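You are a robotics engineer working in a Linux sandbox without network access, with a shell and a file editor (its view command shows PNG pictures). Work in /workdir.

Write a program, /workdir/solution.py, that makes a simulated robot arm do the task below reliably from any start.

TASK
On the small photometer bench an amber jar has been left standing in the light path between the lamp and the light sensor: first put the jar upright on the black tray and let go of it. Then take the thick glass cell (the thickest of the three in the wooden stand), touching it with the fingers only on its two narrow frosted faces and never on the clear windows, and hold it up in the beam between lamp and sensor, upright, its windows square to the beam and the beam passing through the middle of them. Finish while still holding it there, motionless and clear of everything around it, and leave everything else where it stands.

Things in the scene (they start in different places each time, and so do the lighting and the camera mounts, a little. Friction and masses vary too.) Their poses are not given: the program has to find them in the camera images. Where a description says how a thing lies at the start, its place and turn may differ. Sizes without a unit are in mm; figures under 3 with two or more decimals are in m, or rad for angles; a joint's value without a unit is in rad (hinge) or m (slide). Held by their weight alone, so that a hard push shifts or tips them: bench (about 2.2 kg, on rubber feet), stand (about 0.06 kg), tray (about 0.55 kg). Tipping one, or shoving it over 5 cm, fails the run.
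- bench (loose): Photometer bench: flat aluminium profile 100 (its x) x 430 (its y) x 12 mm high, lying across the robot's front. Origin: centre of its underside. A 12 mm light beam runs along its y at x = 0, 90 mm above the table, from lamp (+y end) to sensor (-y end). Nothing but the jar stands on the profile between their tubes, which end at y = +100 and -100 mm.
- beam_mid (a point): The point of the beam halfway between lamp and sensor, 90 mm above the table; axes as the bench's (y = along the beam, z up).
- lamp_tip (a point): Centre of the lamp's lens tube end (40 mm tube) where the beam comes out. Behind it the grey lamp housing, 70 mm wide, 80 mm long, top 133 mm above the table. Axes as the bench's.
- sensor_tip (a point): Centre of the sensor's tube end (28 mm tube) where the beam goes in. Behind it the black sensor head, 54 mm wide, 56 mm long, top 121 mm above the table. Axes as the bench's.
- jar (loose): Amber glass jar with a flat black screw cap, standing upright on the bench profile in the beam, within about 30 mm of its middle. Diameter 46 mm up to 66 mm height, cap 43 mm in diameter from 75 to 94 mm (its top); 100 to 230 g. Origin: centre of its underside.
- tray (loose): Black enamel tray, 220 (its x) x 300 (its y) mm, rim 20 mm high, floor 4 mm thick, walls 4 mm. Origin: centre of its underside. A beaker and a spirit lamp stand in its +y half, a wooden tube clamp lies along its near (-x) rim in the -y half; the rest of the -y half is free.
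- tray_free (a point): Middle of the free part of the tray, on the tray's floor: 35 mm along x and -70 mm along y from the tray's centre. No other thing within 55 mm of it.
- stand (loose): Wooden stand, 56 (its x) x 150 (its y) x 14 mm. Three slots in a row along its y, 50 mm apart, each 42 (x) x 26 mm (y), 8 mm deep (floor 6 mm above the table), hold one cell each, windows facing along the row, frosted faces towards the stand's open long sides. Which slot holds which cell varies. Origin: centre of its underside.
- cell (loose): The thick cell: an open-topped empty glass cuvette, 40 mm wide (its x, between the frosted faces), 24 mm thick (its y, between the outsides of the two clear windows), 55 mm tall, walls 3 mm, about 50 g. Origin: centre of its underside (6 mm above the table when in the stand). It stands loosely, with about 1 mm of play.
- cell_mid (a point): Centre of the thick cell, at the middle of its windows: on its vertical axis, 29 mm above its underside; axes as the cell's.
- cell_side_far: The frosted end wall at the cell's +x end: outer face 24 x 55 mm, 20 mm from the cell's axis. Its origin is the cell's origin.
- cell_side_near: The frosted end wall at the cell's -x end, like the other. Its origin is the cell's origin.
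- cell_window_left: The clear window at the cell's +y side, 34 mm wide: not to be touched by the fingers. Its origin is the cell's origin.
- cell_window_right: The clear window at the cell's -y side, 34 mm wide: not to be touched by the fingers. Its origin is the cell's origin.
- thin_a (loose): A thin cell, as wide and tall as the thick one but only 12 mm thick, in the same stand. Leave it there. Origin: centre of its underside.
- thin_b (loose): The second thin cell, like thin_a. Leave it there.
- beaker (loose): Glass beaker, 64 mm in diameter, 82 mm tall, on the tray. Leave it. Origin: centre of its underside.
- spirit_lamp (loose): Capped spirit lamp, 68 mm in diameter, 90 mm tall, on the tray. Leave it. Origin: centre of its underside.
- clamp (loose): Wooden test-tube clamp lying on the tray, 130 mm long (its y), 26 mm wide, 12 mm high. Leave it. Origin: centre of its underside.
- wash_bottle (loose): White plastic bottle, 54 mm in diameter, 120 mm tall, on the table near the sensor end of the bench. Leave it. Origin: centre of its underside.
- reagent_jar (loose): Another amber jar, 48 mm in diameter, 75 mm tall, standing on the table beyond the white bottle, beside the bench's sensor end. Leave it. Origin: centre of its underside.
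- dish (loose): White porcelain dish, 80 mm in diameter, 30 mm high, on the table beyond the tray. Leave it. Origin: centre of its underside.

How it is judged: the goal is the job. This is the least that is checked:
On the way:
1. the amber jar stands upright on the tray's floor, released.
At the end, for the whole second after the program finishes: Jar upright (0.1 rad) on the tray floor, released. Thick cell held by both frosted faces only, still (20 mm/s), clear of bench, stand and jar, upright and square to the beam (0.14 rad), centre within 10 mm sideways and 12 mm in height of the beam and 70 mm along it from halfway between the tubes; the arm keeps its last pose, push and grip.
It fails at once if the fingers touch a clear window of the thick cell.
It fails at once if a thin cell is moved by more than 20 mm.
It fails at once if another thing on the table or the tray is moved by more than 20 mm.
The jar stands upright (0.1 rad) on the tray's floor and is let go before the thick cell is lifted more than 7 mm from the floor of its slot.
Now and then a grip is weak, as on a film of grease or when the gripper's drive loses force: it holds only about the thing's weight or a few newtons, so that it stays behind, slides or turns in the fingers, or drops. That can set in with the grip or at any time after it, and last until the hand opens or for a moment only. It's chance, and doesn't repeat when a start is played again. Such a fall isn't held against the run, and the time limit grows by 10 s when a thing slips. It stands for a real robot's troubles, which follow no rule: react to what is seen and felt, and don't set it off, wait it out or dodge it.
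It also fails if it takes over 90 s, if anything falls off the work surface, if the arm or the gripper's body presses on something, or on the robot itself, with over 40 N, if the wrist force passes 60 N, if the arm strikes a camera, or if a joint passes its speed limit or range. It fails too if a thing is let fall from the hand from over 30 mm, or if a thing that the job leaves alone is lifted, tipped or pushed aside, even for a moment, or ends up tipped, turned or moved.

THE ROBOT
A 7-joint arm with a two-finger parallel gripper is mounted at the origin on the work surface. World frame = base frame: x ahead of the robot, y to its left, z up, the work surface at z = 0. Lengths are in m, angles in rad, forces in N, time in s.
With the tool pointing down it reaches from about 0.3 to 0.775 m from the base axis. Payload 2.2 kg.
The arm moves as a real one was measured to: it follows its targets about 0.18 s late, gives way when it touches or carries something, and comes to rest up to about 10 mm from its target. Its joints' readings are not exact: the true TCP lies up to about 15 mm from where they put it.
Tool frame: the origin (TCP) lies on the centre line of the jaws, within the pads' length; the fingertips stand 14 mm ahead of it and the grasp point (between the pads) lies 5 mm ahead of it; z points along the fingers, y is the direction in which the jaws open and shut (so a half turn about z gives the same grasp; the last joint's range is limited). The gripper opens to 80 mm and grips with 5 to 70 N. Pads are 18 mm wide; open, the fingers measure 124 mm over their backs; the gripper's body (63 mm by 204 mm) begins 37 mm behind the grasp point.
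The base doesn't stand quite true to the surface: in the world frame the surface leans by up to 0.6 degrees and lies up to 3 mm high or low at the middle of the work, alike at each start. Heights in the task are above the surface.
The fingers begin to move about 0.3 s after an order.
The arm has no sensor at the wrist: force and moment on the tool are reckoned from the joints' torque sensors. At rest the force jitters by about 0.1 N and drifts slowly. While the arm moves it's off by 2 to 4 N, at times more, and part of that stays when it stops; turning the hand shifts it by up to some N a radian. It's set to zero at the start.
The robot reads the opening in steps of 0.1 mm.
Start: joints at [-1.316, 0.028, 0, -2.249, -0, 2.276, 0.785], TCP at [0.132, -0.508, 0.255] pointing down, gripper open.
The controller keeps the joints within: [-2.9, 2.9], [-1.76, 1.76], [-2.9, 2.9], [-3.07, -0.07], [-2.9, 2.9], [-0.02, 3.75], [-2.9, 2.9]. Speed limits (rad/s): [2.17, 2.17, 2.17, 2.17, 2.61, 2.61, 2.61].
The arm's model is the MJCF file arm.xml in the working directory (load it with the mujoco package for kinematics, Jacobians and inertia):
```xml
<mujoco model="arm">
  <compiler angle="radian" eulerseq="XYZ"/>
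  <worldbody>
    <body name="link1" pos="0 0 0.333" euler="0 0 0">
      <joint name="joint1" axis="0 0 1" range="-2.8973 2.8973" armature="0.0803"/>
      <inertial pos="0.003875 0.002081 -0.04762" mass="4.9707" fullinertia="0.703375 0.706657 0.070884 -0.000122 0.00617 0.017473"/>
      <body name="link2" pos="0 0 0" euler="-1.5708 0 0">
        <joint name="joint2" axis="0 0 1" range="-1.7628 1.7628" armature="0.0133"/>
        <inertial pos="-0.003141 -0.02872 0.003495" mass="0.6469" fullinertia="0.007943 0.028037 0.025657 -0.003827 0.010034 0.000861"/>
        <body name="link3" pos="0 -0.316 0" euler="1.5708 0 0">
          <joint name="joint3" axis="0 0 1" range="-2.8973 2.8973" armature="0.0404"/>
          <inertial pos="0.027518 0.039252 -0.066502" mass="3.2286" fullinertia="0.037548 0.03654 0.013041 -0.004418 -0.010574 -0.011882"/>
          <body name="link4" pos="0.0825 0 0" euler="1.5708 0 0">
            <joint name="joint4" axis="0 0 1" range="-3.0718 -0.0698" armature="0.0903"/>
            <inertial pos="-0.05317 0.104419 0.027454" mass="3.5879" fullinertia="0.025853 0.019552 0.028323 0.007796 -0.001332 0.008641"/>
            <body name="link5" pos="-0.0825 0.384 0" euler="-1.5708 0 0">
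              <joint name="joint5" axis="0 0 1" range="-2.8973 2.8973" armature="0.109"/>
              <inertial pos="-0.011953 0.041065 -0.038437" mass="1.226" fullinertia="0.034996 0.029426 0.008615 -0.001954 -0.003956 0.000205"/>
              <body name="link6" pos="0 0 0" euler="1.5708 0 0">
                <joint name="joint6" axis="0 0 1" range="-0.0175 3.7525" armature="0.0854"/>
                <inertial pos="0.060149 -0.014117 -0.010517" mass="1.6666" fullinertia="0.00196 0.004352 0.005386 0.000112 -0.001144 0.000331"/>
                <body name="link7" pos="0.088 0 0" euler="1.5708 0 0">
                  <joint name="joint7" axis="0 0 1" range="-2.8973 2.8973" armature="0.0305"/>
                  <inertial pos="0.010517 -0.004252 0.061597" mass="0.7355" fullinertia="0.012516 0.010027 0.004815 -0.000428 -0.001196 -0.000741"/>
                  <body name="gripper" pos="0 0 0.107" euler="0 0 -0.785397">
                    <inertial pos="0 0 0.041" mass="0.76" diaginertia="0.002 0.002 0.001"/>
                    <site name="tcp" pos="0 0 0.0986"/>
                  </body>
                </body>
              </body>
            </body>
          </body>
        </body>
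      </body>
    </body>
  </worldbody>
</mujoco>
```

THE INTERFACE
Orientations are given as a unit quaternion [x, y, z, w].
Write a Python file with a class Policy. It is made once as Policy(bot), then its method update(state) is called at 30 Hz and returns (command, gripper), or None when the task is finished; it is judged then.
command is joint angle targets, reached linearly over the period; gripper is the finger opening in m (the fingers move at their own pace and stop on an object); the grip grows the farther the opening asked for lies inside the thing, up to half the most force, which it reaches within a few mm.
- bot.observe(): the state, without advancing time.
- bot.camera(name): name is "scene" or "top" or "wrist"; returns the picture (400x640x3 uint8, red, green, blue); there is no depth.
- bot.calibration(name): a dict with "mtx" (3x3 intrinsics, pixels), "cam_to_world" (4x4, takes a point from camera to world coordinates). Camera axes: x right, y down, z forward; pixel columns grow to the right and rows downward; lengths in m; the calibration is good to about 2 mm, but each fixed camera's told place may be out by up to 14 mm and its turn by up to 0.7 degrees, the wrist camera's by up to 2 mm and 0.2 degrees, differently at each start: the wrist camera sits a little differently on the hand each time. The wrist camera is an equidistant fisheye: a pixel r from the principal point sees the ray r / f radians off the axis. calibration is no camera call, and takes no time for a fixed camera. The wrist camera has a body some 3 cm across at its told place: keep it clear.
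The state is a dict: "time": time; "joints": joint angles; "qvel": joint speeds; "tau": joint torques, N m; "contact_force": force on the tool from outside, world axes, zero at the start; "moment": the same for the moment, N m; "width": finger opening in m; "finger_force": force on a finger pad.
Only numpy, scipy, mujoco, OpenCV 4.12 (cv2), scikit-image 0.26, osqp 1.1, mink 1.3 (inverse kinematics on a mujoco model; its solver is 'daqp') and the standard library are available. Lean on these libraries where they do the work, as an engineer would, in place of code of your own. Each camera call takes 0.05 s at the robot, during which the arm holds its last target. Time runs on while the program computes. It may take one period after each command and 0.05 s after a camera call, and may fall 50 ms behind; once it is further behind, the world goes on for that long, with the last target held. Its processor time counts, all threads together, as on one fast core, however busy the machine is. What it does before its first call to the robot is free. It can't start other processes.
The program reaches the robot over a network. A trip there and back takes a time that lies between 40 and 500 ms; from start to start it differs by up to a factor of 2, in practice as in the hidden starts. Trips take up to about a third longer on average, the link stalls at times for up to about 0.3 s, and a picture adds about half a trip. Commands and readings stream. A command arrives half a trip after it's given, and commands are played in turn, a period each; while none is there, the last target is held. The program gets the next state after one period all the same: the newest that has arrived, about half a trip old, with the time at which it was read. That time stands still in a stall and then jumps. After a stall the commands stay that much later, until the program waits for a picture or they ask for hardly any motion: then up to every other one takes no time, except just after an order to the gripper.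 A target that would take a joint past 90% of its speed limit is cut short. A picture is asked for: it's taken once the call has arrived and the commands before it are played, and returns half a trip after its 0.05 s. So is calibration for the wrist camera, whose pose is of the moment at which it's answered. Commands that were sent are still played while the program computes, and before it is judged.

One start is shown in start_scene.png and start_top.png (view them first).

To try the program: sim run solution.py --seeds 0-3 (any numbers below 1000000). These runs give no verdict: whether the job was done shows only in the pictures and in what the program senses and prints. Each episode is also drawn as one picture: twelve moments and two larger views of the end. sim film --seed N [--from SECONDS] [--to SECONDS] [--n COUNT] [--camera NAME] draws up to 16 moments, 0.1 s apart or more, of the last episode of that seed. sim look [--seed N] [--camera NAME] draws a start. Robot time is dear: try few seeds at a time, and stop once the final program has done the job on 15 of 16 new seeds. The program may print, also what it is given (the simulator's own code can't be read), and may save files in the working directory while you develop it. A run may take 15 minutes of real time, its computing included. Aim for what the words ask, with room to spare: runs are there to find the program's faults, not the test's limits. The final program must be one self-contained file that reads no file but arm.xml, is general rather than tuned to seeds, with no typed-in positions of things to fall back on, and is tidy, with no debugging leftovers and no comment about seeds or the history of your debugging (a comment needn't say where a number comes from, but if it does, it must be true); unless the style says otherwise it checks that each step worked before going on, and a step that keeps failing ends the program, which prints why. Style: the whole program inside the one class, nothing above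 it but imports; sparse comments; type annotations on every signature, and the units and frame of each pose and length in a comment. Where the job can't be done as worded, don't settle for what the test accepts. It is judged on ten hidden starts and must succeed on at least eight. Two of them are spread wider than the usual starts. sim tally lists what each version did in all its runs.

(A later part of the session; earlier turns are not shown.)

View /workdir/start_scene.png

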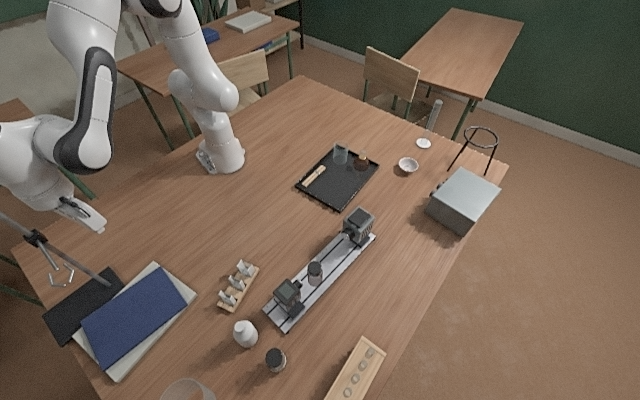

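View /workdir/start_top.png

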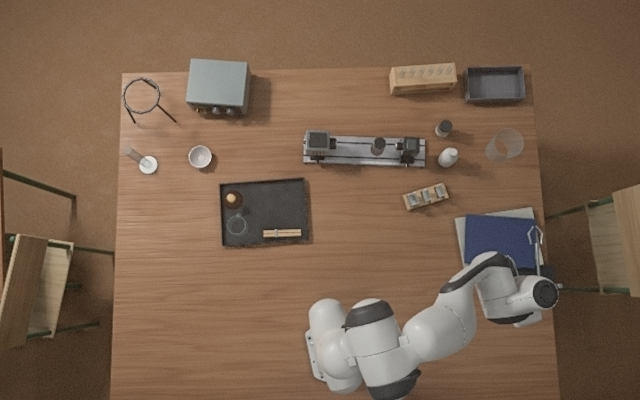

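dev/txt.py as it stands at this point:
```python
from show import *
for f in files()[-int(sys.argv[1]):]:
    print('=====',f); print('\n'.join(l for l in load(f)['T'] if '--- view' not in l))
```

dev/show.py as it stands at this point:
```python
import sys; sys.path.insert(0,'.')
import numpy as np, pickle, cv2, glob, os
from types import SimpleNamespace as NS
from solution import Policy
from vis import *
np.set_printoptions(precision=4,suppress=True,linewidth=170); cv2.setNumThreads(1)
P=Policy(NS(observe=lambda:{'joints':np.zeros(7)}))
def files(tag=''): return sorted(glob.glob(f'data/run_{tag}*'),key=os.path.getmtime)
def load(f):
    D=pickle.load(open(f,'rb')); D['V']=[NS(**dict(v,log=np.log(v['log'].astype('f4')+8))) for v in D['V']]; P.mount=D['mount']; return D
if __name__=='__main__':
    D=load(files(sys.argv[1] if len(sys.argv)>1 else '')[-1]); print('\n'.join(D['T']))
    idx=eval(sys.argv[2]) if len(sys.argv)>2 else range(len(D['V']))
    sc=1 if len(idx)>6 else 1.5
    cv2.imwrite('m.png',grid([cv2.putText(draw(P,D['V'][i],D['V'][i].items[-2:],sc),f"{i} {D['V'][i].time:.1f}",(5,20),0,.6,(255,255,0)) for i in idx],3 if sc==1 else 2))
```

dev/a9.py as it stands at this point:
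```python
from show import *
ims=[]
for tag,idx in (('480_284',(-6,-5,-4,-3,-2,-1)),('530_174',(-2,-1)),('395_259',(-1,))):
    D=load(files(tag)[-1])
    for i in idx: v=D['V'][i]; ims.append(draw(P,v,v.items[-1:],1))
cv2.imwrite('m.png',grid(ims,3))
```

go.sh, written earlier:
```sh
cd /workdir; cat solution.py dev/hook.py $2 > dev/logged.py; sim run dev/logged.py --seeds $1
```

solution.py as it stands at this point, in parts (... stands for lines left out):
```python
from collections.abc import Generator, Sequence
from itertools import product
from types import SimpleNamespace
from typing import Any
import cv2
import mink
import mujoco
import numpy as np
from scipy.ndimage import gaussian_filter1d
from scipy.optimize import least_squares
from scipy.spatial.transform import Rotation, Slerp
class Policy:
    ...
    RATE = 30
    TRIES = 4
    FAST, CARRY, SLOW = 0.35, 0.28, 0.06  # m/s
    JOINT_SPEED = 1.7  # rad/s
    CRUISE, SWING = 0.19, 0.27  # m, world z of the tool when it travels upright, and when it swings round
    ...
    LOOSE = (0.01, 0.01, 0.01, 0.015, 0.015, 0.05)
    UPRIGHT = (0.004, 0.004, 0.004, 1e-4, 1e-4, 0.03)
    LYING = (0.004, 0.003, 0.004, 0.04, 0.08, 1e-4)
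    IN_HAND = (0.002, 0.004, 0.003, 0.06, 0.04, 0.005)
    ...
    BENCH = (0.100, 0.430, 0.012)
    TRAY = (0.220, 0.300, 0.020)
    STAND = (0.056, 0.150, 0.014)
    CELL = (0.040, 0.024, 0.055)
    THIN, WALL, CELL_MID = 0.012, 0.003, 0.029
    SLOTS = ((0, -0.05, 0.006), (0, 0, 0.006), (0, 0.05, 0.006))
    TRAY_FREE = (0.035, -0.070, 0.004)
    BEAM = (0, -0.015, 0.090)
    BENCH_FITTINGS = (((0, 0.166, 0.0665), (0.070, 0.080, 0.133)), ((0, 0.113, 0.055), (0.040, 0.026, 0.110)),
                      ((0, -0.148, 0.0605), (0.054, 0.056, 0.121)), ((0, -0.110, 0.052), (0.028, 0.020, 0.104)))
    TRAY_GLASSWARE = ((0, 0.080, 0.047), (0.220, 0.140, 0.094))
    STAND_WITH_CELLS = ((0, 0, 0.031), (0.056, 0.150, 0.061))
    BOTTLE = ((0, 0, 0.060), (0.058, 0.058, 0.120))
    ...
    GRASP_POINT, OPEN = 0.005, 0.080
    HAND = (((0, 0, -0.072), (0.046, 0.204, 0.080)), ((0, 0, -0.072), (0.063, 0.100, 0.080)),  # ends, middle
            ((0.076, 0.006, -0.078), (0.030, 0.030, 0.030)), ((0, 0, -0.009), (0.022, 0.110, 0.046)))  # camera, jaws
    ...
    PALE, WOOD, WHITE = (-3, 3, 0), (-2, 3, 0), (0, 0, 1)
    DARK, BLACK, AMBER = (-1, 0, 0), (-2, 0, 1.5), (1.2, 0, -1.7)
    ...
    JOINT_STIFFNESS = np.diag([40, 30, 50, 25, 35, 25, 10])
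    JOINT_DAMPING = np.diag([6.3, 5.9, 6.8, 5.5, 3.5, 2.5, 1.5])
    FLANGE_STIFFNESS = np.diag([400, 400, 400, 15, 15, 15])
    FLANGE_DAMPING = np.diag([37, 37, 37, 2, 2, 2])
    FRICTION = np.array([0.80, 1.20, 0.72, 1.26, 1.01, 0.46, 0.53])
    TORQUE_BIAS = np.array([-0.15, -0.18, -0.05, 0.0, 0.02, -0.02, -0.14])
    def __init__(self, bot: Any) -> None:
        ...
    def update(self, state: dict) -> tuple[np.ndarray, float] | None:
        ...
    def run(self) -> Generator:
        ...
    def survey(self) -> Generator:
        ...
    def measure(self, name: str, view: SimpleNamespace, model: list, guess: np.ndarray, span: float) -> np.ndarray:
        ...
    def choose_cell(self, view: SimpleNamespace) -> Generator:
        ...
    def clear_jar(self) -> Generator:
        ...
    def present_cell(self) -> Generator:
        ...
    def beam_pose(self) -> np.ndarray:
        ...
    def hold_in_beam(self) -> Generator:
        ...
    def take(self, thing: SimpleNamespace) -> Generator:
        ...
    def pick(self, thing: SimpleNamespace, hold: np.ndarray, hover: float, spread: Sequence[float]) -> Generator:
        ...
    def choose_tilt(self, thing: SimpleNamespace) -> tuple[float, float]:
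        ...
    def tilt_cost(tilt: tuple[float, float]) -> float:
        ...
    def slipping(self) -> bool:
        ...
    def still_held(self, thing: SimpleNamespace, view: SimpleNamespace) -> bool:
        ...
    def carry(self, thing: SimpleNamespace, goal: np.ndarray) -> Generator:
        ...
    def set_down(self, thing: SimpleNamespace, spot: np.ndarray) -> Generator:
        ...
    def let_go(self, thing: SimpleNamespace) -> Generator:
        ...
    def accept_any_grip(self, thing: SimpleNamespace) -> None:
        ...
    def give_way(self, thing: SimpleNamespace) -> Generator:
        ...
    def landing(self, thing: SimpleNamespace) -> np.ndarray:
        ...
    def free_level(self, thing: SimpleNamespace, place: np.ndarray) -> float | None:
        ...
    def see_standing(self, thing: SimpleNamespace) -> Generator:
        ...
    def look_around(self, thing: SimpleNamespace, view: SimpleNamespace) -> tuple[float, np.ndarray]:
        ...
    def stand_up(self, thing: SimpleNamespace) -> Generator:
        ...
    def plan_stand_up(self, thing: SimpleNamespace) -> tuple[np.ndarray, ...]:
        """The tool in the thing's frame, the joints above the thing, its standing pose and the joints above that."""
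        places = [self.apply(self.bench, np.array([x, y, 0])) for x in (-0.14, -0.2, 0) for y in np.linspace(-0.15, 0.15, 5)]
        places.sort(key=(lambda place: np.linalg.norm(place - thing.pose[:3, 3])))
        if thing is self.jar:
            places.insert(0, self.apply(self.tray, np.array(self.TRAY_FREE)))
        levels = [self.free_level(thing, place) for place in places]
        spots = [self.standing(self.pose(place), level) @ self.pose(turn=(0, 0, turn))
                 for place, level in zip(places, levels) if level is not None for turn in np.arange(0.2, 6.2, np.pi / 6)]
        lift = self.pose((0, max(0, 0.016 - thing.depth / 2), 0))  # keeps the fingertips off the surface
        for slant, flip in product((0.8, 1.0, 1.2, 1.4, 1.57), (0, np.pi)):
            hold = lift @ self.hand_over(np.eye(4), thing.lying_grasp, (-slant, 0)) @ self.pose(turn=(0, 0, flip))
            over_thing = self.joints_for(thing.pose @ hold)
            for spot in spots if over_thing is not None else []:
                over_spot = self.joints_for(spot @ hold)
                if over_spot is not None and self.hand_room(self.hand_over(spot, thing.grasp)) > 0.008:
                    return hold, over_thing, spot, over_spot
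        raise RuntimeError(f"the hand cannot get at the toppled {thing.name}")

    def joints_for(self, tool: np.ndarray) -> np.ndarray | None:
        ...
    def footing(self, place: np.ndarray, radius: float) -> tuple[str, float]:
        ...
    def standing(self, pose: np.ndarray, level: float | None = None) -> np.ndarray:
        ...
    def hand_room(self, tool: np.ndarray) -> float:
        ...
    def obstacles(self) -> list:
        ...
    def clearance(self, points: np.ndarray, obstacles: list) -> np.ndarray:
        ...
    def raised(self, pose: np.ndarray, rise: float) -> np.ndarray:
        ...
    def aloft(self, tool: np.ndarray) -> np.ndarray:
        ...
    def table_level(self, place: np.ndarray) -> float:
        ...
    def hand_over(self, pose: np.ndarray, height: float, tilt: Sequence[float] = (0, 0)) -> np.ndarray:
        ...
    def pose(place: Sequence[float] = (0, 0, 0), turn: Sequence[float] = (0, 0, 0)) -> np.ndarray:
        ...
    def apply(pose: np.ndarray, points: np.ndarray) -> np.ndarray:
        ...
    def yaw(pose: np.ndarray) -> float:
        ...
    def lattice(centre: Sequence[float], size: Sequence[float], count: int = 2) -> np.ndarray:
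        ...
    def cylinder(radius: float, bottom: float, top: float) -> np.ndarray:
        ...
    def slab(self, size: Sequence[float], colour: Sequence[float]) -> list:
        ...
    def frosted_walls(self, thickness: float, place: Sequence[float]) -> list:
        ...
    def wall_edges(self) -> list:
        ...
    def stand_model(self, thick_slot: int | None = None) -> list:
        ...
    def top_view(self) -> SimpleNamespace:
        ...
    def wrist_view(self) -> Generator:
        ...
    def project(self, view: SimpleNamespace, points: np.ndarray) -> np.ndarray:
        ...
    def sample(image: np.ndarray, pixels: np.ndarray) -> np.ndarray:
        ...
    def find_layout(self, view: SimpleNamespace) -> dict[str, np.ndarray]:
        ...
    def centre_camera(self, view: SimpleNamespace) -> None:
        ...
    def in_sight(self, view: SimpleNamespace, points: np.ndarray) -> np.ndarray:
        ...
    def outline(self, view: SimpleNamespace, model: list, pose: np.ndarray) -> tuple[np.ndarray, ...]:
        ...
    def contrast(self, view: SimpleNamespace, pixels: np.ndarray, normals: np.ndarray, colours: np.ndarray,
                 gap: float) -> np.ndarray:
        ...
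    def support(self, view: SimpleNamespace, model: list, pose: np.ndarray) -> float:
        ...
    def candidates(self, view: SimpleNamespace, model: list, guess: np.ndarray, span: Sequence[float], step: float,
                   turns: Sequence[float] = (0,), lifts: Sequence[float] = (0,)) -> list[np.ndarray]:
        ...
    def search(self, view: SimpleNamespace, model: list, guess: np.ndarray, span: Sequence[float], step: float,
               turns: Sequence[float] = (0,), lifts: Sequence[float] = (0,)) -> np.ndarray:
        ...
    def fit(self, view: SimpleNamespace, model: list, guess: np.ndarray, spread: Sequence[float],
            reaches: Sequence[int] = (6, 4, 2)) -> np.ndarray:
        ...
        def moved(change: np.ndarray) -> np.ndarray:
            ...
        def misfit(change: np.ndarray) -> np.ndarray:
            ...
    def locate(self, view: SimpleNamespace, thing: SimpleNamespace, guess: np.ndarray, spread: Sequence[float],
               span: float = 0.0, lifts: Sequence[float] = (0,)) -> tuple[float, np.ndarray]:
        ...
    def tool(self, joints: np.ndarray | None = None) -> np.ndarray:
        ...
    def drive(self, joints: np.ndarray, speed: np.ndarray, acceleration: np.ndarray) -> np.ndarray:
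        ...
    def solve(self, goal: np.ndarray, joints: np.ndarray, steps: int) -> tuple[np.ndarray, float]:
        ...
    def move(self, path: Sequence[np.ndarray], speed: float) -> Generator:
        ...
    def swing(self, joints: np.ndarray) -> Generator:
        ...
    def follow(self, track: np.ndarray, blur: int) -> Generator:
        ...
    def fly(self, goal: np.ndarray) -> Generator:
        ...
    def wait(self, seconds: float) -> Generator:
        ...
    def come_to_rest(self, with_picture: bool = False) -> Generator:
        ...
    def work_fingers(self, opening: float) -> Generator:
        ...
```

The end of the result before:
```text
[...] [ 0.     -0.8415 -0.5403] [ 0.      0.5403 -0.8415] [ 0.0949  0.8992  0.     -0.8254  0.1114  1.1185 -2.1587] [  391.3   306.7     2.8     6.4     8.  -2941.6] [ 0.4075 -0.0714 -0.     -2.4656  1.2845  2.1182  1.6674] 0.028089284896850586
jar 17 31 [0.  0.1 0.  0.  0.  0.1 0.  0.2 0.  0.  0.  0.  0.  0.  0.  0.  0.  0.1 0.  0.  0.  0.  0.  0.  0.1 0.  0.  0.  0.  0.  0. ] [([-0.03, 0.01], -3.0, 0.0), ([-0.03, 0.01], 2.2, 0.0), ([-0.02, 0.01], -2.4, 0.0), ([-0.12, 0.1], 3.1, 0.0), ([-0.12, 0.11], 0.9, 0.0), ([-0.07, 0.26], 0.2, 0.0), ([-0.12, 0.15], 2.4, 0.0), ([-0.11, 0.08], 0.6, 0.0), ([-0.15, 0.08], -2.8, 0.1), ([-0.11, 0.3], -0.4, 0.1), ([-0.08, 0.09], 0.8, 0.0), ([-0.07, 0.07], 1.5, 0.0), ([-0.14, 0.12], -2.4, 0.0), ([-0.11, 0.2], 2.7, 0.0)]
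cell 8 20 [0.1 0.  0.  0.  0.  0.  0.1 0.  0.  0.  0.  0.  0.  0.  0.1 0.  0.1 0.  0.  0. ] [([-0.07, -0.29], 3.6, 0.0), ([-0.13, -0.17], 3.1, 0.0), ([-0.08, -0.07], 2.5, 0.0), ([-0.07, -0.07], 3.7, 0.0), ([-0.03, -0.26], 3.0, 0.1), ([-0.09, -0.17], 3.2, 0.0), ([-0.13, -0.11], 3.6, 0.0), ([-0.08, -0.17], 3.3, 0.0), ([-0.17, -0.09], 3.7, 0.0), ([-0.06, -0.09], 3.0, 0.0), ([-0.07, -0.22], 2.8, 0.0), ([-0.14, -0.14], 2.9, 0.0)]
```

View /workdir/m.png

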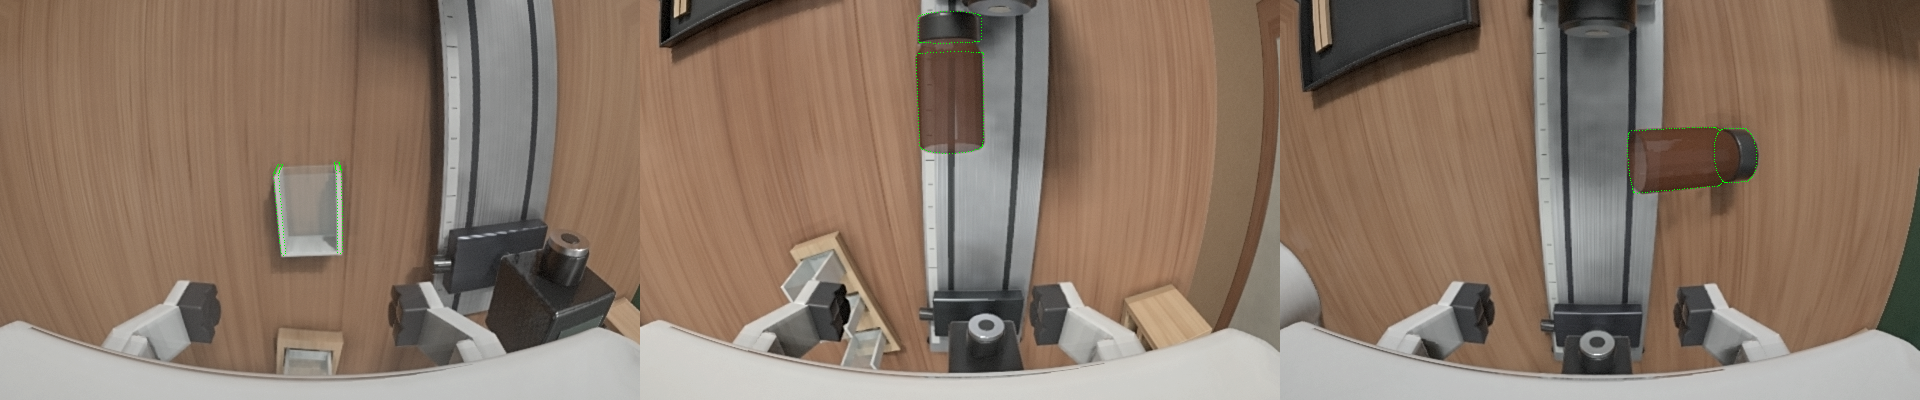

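```bash
cd /workdir; python - <<'E'
exec(open('dev/ed.py').read())
rep('''        places.sort(key=(lambda place: np.linalg.norm(place - thing.pose[:3, 3])))
''','''        places = [places[i] for i in np.argsort(np.linalg.norm(places - thing.pose[:3, 3], axis=1))]
''')
save()
E
mk(){ cat > dev/inj.py <<E

_I=dict(t0=None,done=False,until=-1)
def inject(s,st,r):
    t=st['time']
    if s.payload==$1 and _I['t0'] is None: _I['t0']=t
    if not _I['done'] and _I['t0'] and t>_I['t0']+$2:
        _I.update(done=True,until=t+0.25,w=st['width']+0.0008); s.note('INJECT'); print('inject',s.payload,round(t,1))
    return (r[0],_I['w']) if t<_I['until'] else r
E
}; declare -f mk > dev/mk.sh; mk 1.6 2.2; sh dev/go.sh 11 dev/inj.py; mk 0.5 2.1; sh dev/go.sh 8-9 dev/inj.py; python dev/txt.py 3 | awk '/=====/{print;p=0} /INJECT/{p=1} p' | cut -c1-110
```

```text
seed 11: ran (55.7 s, 0.84 s of it while the program computed)
  peaks (forces smoothed over 0.04 s; joint_speed as a share of its limit): {'wrist_N': 11.15, 'joint_speed': 0.47}
  printed:
    inject 1.6 18.7
    The grip on the jar is not good at 19.5 s.
    beam error mm/mrad [  2.1  -0.8   2.3 -17.2  -6.5  -3.4]
    Done at 54.2 s: the jar is on the tray and the thick cell is in the beam.
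    saved 395_259
seed 11 drawn, picture: /workdir/pics/film_23_11.png
1 run
seed 8: ran (42.72 s, 1.15 s of it while the program computed)
  peaks (forces smoothed over 0.04 s; joint_speed as a share of its limit): {'wrist_N': 10.52, 'joint_speed': 0.48}
  printed:
    inject 0.5 33.7
    The grip on the cell is not good at 34.4 s.
    Stopped at 40.4 s: the cell is nowhere near where it left the fingers
    saved 425_334
seed 9: ran (42.29 s, 1.35 s of it while the program computed)
  peaks (forces smoothed over 0.04 s; joint_speed as a share of its limit): {'wrist_N': 10.63, 'joint_speed': 0.48}
  printed:
    inject 0.5 33.8
    The grip on the cell is not good at 34.4 s.
    The cell has toppled.
    Stopped at 40.1 s: the hand cannot get at the toppled cell
    saved 480_284
seed 8 drawn, picture: /workdir/pics/film_25_8.png
seed 9 drawn, picture: /workdir/pics/film_25_9.png
2 run
===== data/run_395_259_19400.pk
 18.7 INJECT
 20.5 rest err(tool) [ 2.9  3.2  0.3 -1.6  0.3 17.4] F [ 0.6  4.2 -2. ] w 45.1 35.0
 20.5    locate jar 0.829 [419.5 209.1  62.3 -16.9 -22.4 -64.3]
 20.5    in hand True [  1.5  -0.4   0.4 -11.8 -12.1   0.1]
 23.8 rest err(tool) [ 0.1  2.6 -6.4 -7.9  3.6  0.7] F [-0.6  3.8  3.4] w 45.1 35.0
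 26.7 rest err(tool) [-0.9  0.8  0.3 -0.4 -0.6  0.6] F [-0.9  2.5  0.3] w 72.0 0.0
 26.7    locate jar 0.965 [403.6 186.7   1.9  -5.4  -8.7 -65.1]
 26.7 lean jar [0. 0.]
 28.3 rest err(tool) [-0.8  0.9  0.4 -0.4 -0.5  0.8] F [0.7 2.4 2.6] w 72.0 0.0
 28.3    locate jar 0.965 [403.3 187.2   2.6  -5.4  -8.7 -65.1]
 30.6 rest err(tool) [-0.9  0.6  0.2 -0.7 -0.3  0.5] F [-0.1  2.8  2.4] w 72.0 0.0
 30.6    locate jar 0.969 [402.4 188.7   3.4  -5.4  -8.7 -65.1]
 33.0 rest err(tool) [-0.2  0.5 -0.7 -1.5  0.3  0.3] F [ 1.3  3.  -0.4] w 45.1 35.0
 33.0    locate jar 0.813 [404.9 188.3  17.6 -12.8 -19.8 -65.3]
 33.0    in hand True [ 2.1 -0.1  0.5 -7.6 -9.7  0.1]
 35.3 rest err(tool) [-0.8  1.3 -0.6 -1.5  0.   1. ] F [ 1.4  2.6 -1. ] w 45.1 35.0
 35.3    locate jar 0.809 [395.  305.7  60.3 -15.5 -23.9 -47.8]
 35.3    in hand True [  2.2  -0.1   0.6 -10.  -13.8   0.1]
 37.4 rest err(tool) [ 0.5  2.7 -9.5 -7.1  4.8  0.7] F [-0.7  1.9  4.1] w 45.1 35.0
 40.3 rest err(tool) [-1.   0.9  0.4 -0.5 -0.8  0.8] F [0.4 4.1 0.4] w 72.0 0.0
 40.3    locate jar 0.664 [398.  305.4   5.2  -5.6  -8.6 -47.7]
 40.3 lean cell [0. 0.]
 44.1 rest err(tool) [ 0.5 -0.6 -0.3  0.1 -0.3 -0.2] F [1.3 2.8 1.9] w 66.0 0.0
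 44.1    locate cell 0.882 [ 394.3 -311.6   13.1   -1.9  -10.  -434.1]
 46.1 rest err(tool) [ 0.9 -0.7 -0.5  0.1 -0.3 -0.3] F [0.8 1.4 0.7] w 66.0 0.0
 46.1    locate cell 0.858 [ 394.7 -310.7   12.8   -1.9  -10.  -434.7]
 48.6 rest err(tool) [ 0.5 -0.8 -0.8 -0.1  0.1 -0.7] F [ 1.3  2.5 -0.9] w 39.8 35.0
 48.6    locate cell 0.912 [ 393.4 -309.8   26.5  -13.8  -16.2 -434. ]
 48.6    in hand True [ -0.6  -0.2  -0.2 -11.9  -6.1  -0. ]
 53.4 rest err(tool) [-0.2  0.3 -0.4 -0.9 -0.1 -0.1] F [1.7 2.4 1.1] w 39.8 35.0
 53.4    locate cell 0.909 [ 528.8   59.8   67.4  -23.5  -16.  -161.8]
 53.4    in hand True [ -0.5  -0.6  -0.2 -18.8  -6.    0.4]
 53.4    support 1 0.96 [ 529.8   75.4    4.2   -4.6   -9.1 -158.7]
 54.2 rest err(tool) [-0. -0.  0.  0.  0.  0.] F [1.5 2.4 0.9] w 39.8 35.0
 54.2    locate cell 0.907 [ 528.8   59.8   67.4  -21.8  -15.6 -161.8]
 54.2    in hand True [ -0.5  -0.6  -0.2 -17.1  -5.6   0.4]
 54.2    support 1 0.964 [ 529.8   75.4    4.1   -4.6   -9.1 -158.5]
 54.2 BEAM True [  2.1  -0.8   2.3 -17.2  -6.5  -3.4]
===== data/run_480_284_19436.pk
 33.8 INJECT
 35.1 rest err(tool) [ 1.9  0.2 -1.  -0.3 -0.1 12.7] F [-2.7  2.2 -2.8] w 35.0 0.0
 38.3 rest err(tool) [ 0.6 -0.3 -0.1  0.3  0.5  0.1] F [-3.9  0.9 -0.2] w 66.0 0.0
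 38.3    locate cell 0.428 [ 475.6 -214.4   21.9  -12.4  -19.5  -14. ]
 40.5 rest err(tool) [ 0.5  0.  -0.2  0.4  0.2 -0. ] F [-5.6  1.6 -1.9] w 66.0 0.0
 40.5    locate cell 0.945 [ 494.4  -84.    22.9 1557.3  -18.7   70.9]
 40.5    locate cell 0.438 [  498.2  -241.     32.   1617.4   -10.4 -1637.4]
 40.5    locate cell 0.968 [ 494.4  -83.1   21.6 1550.   -18.7   70.6]
===== data/run_425_334_19437.pk
 33.7 INJECT
 35.4 rest err(tool) [ 2.1 -0.8 -1.  -0.1 -0.1  7.4] F [9.2 8.5 1.2] w 35.0 0.0
 38.7 rest err(tool) [ 0.9 -0.6 -0.4  0.2  0.  -0.4] F [8.  7.2 1.6] w 66.0 0.0
 38.7    locate cell 0.564 [ 418.3 -346.8   22.7  -17.2  -17.2 -454.6]
 40.9 rest err(tool) [ 0.8  0.1  0.4  0.4  0.1 -0.3] F [ 8.7  7.4 -1. ] w 66.0 0.0
```

```bash
cd /workdir; cat > dev/a9.py <<'E'
from show import *
ims=[]
for tag,idx in (('480_284',(-3,-2,-1)),('425_334',(-3,-2,-1))):
    D=load(files(tag)[-1])
    for i in idx: v=D['V'][i]; ims.append(draw(P,v,v.items[-1:],1))
cv2.imwrite('m.png',grid(ims,3))
E
python dev/a9.py; sim film --seed 8 --from 33.8 --to 35.4 --n 12 --camera wrist
```

View /workdir/m.png

View /workdir/pics/part_2_8.png

```text
picture: /workdir/pics/part_2_8.png
```

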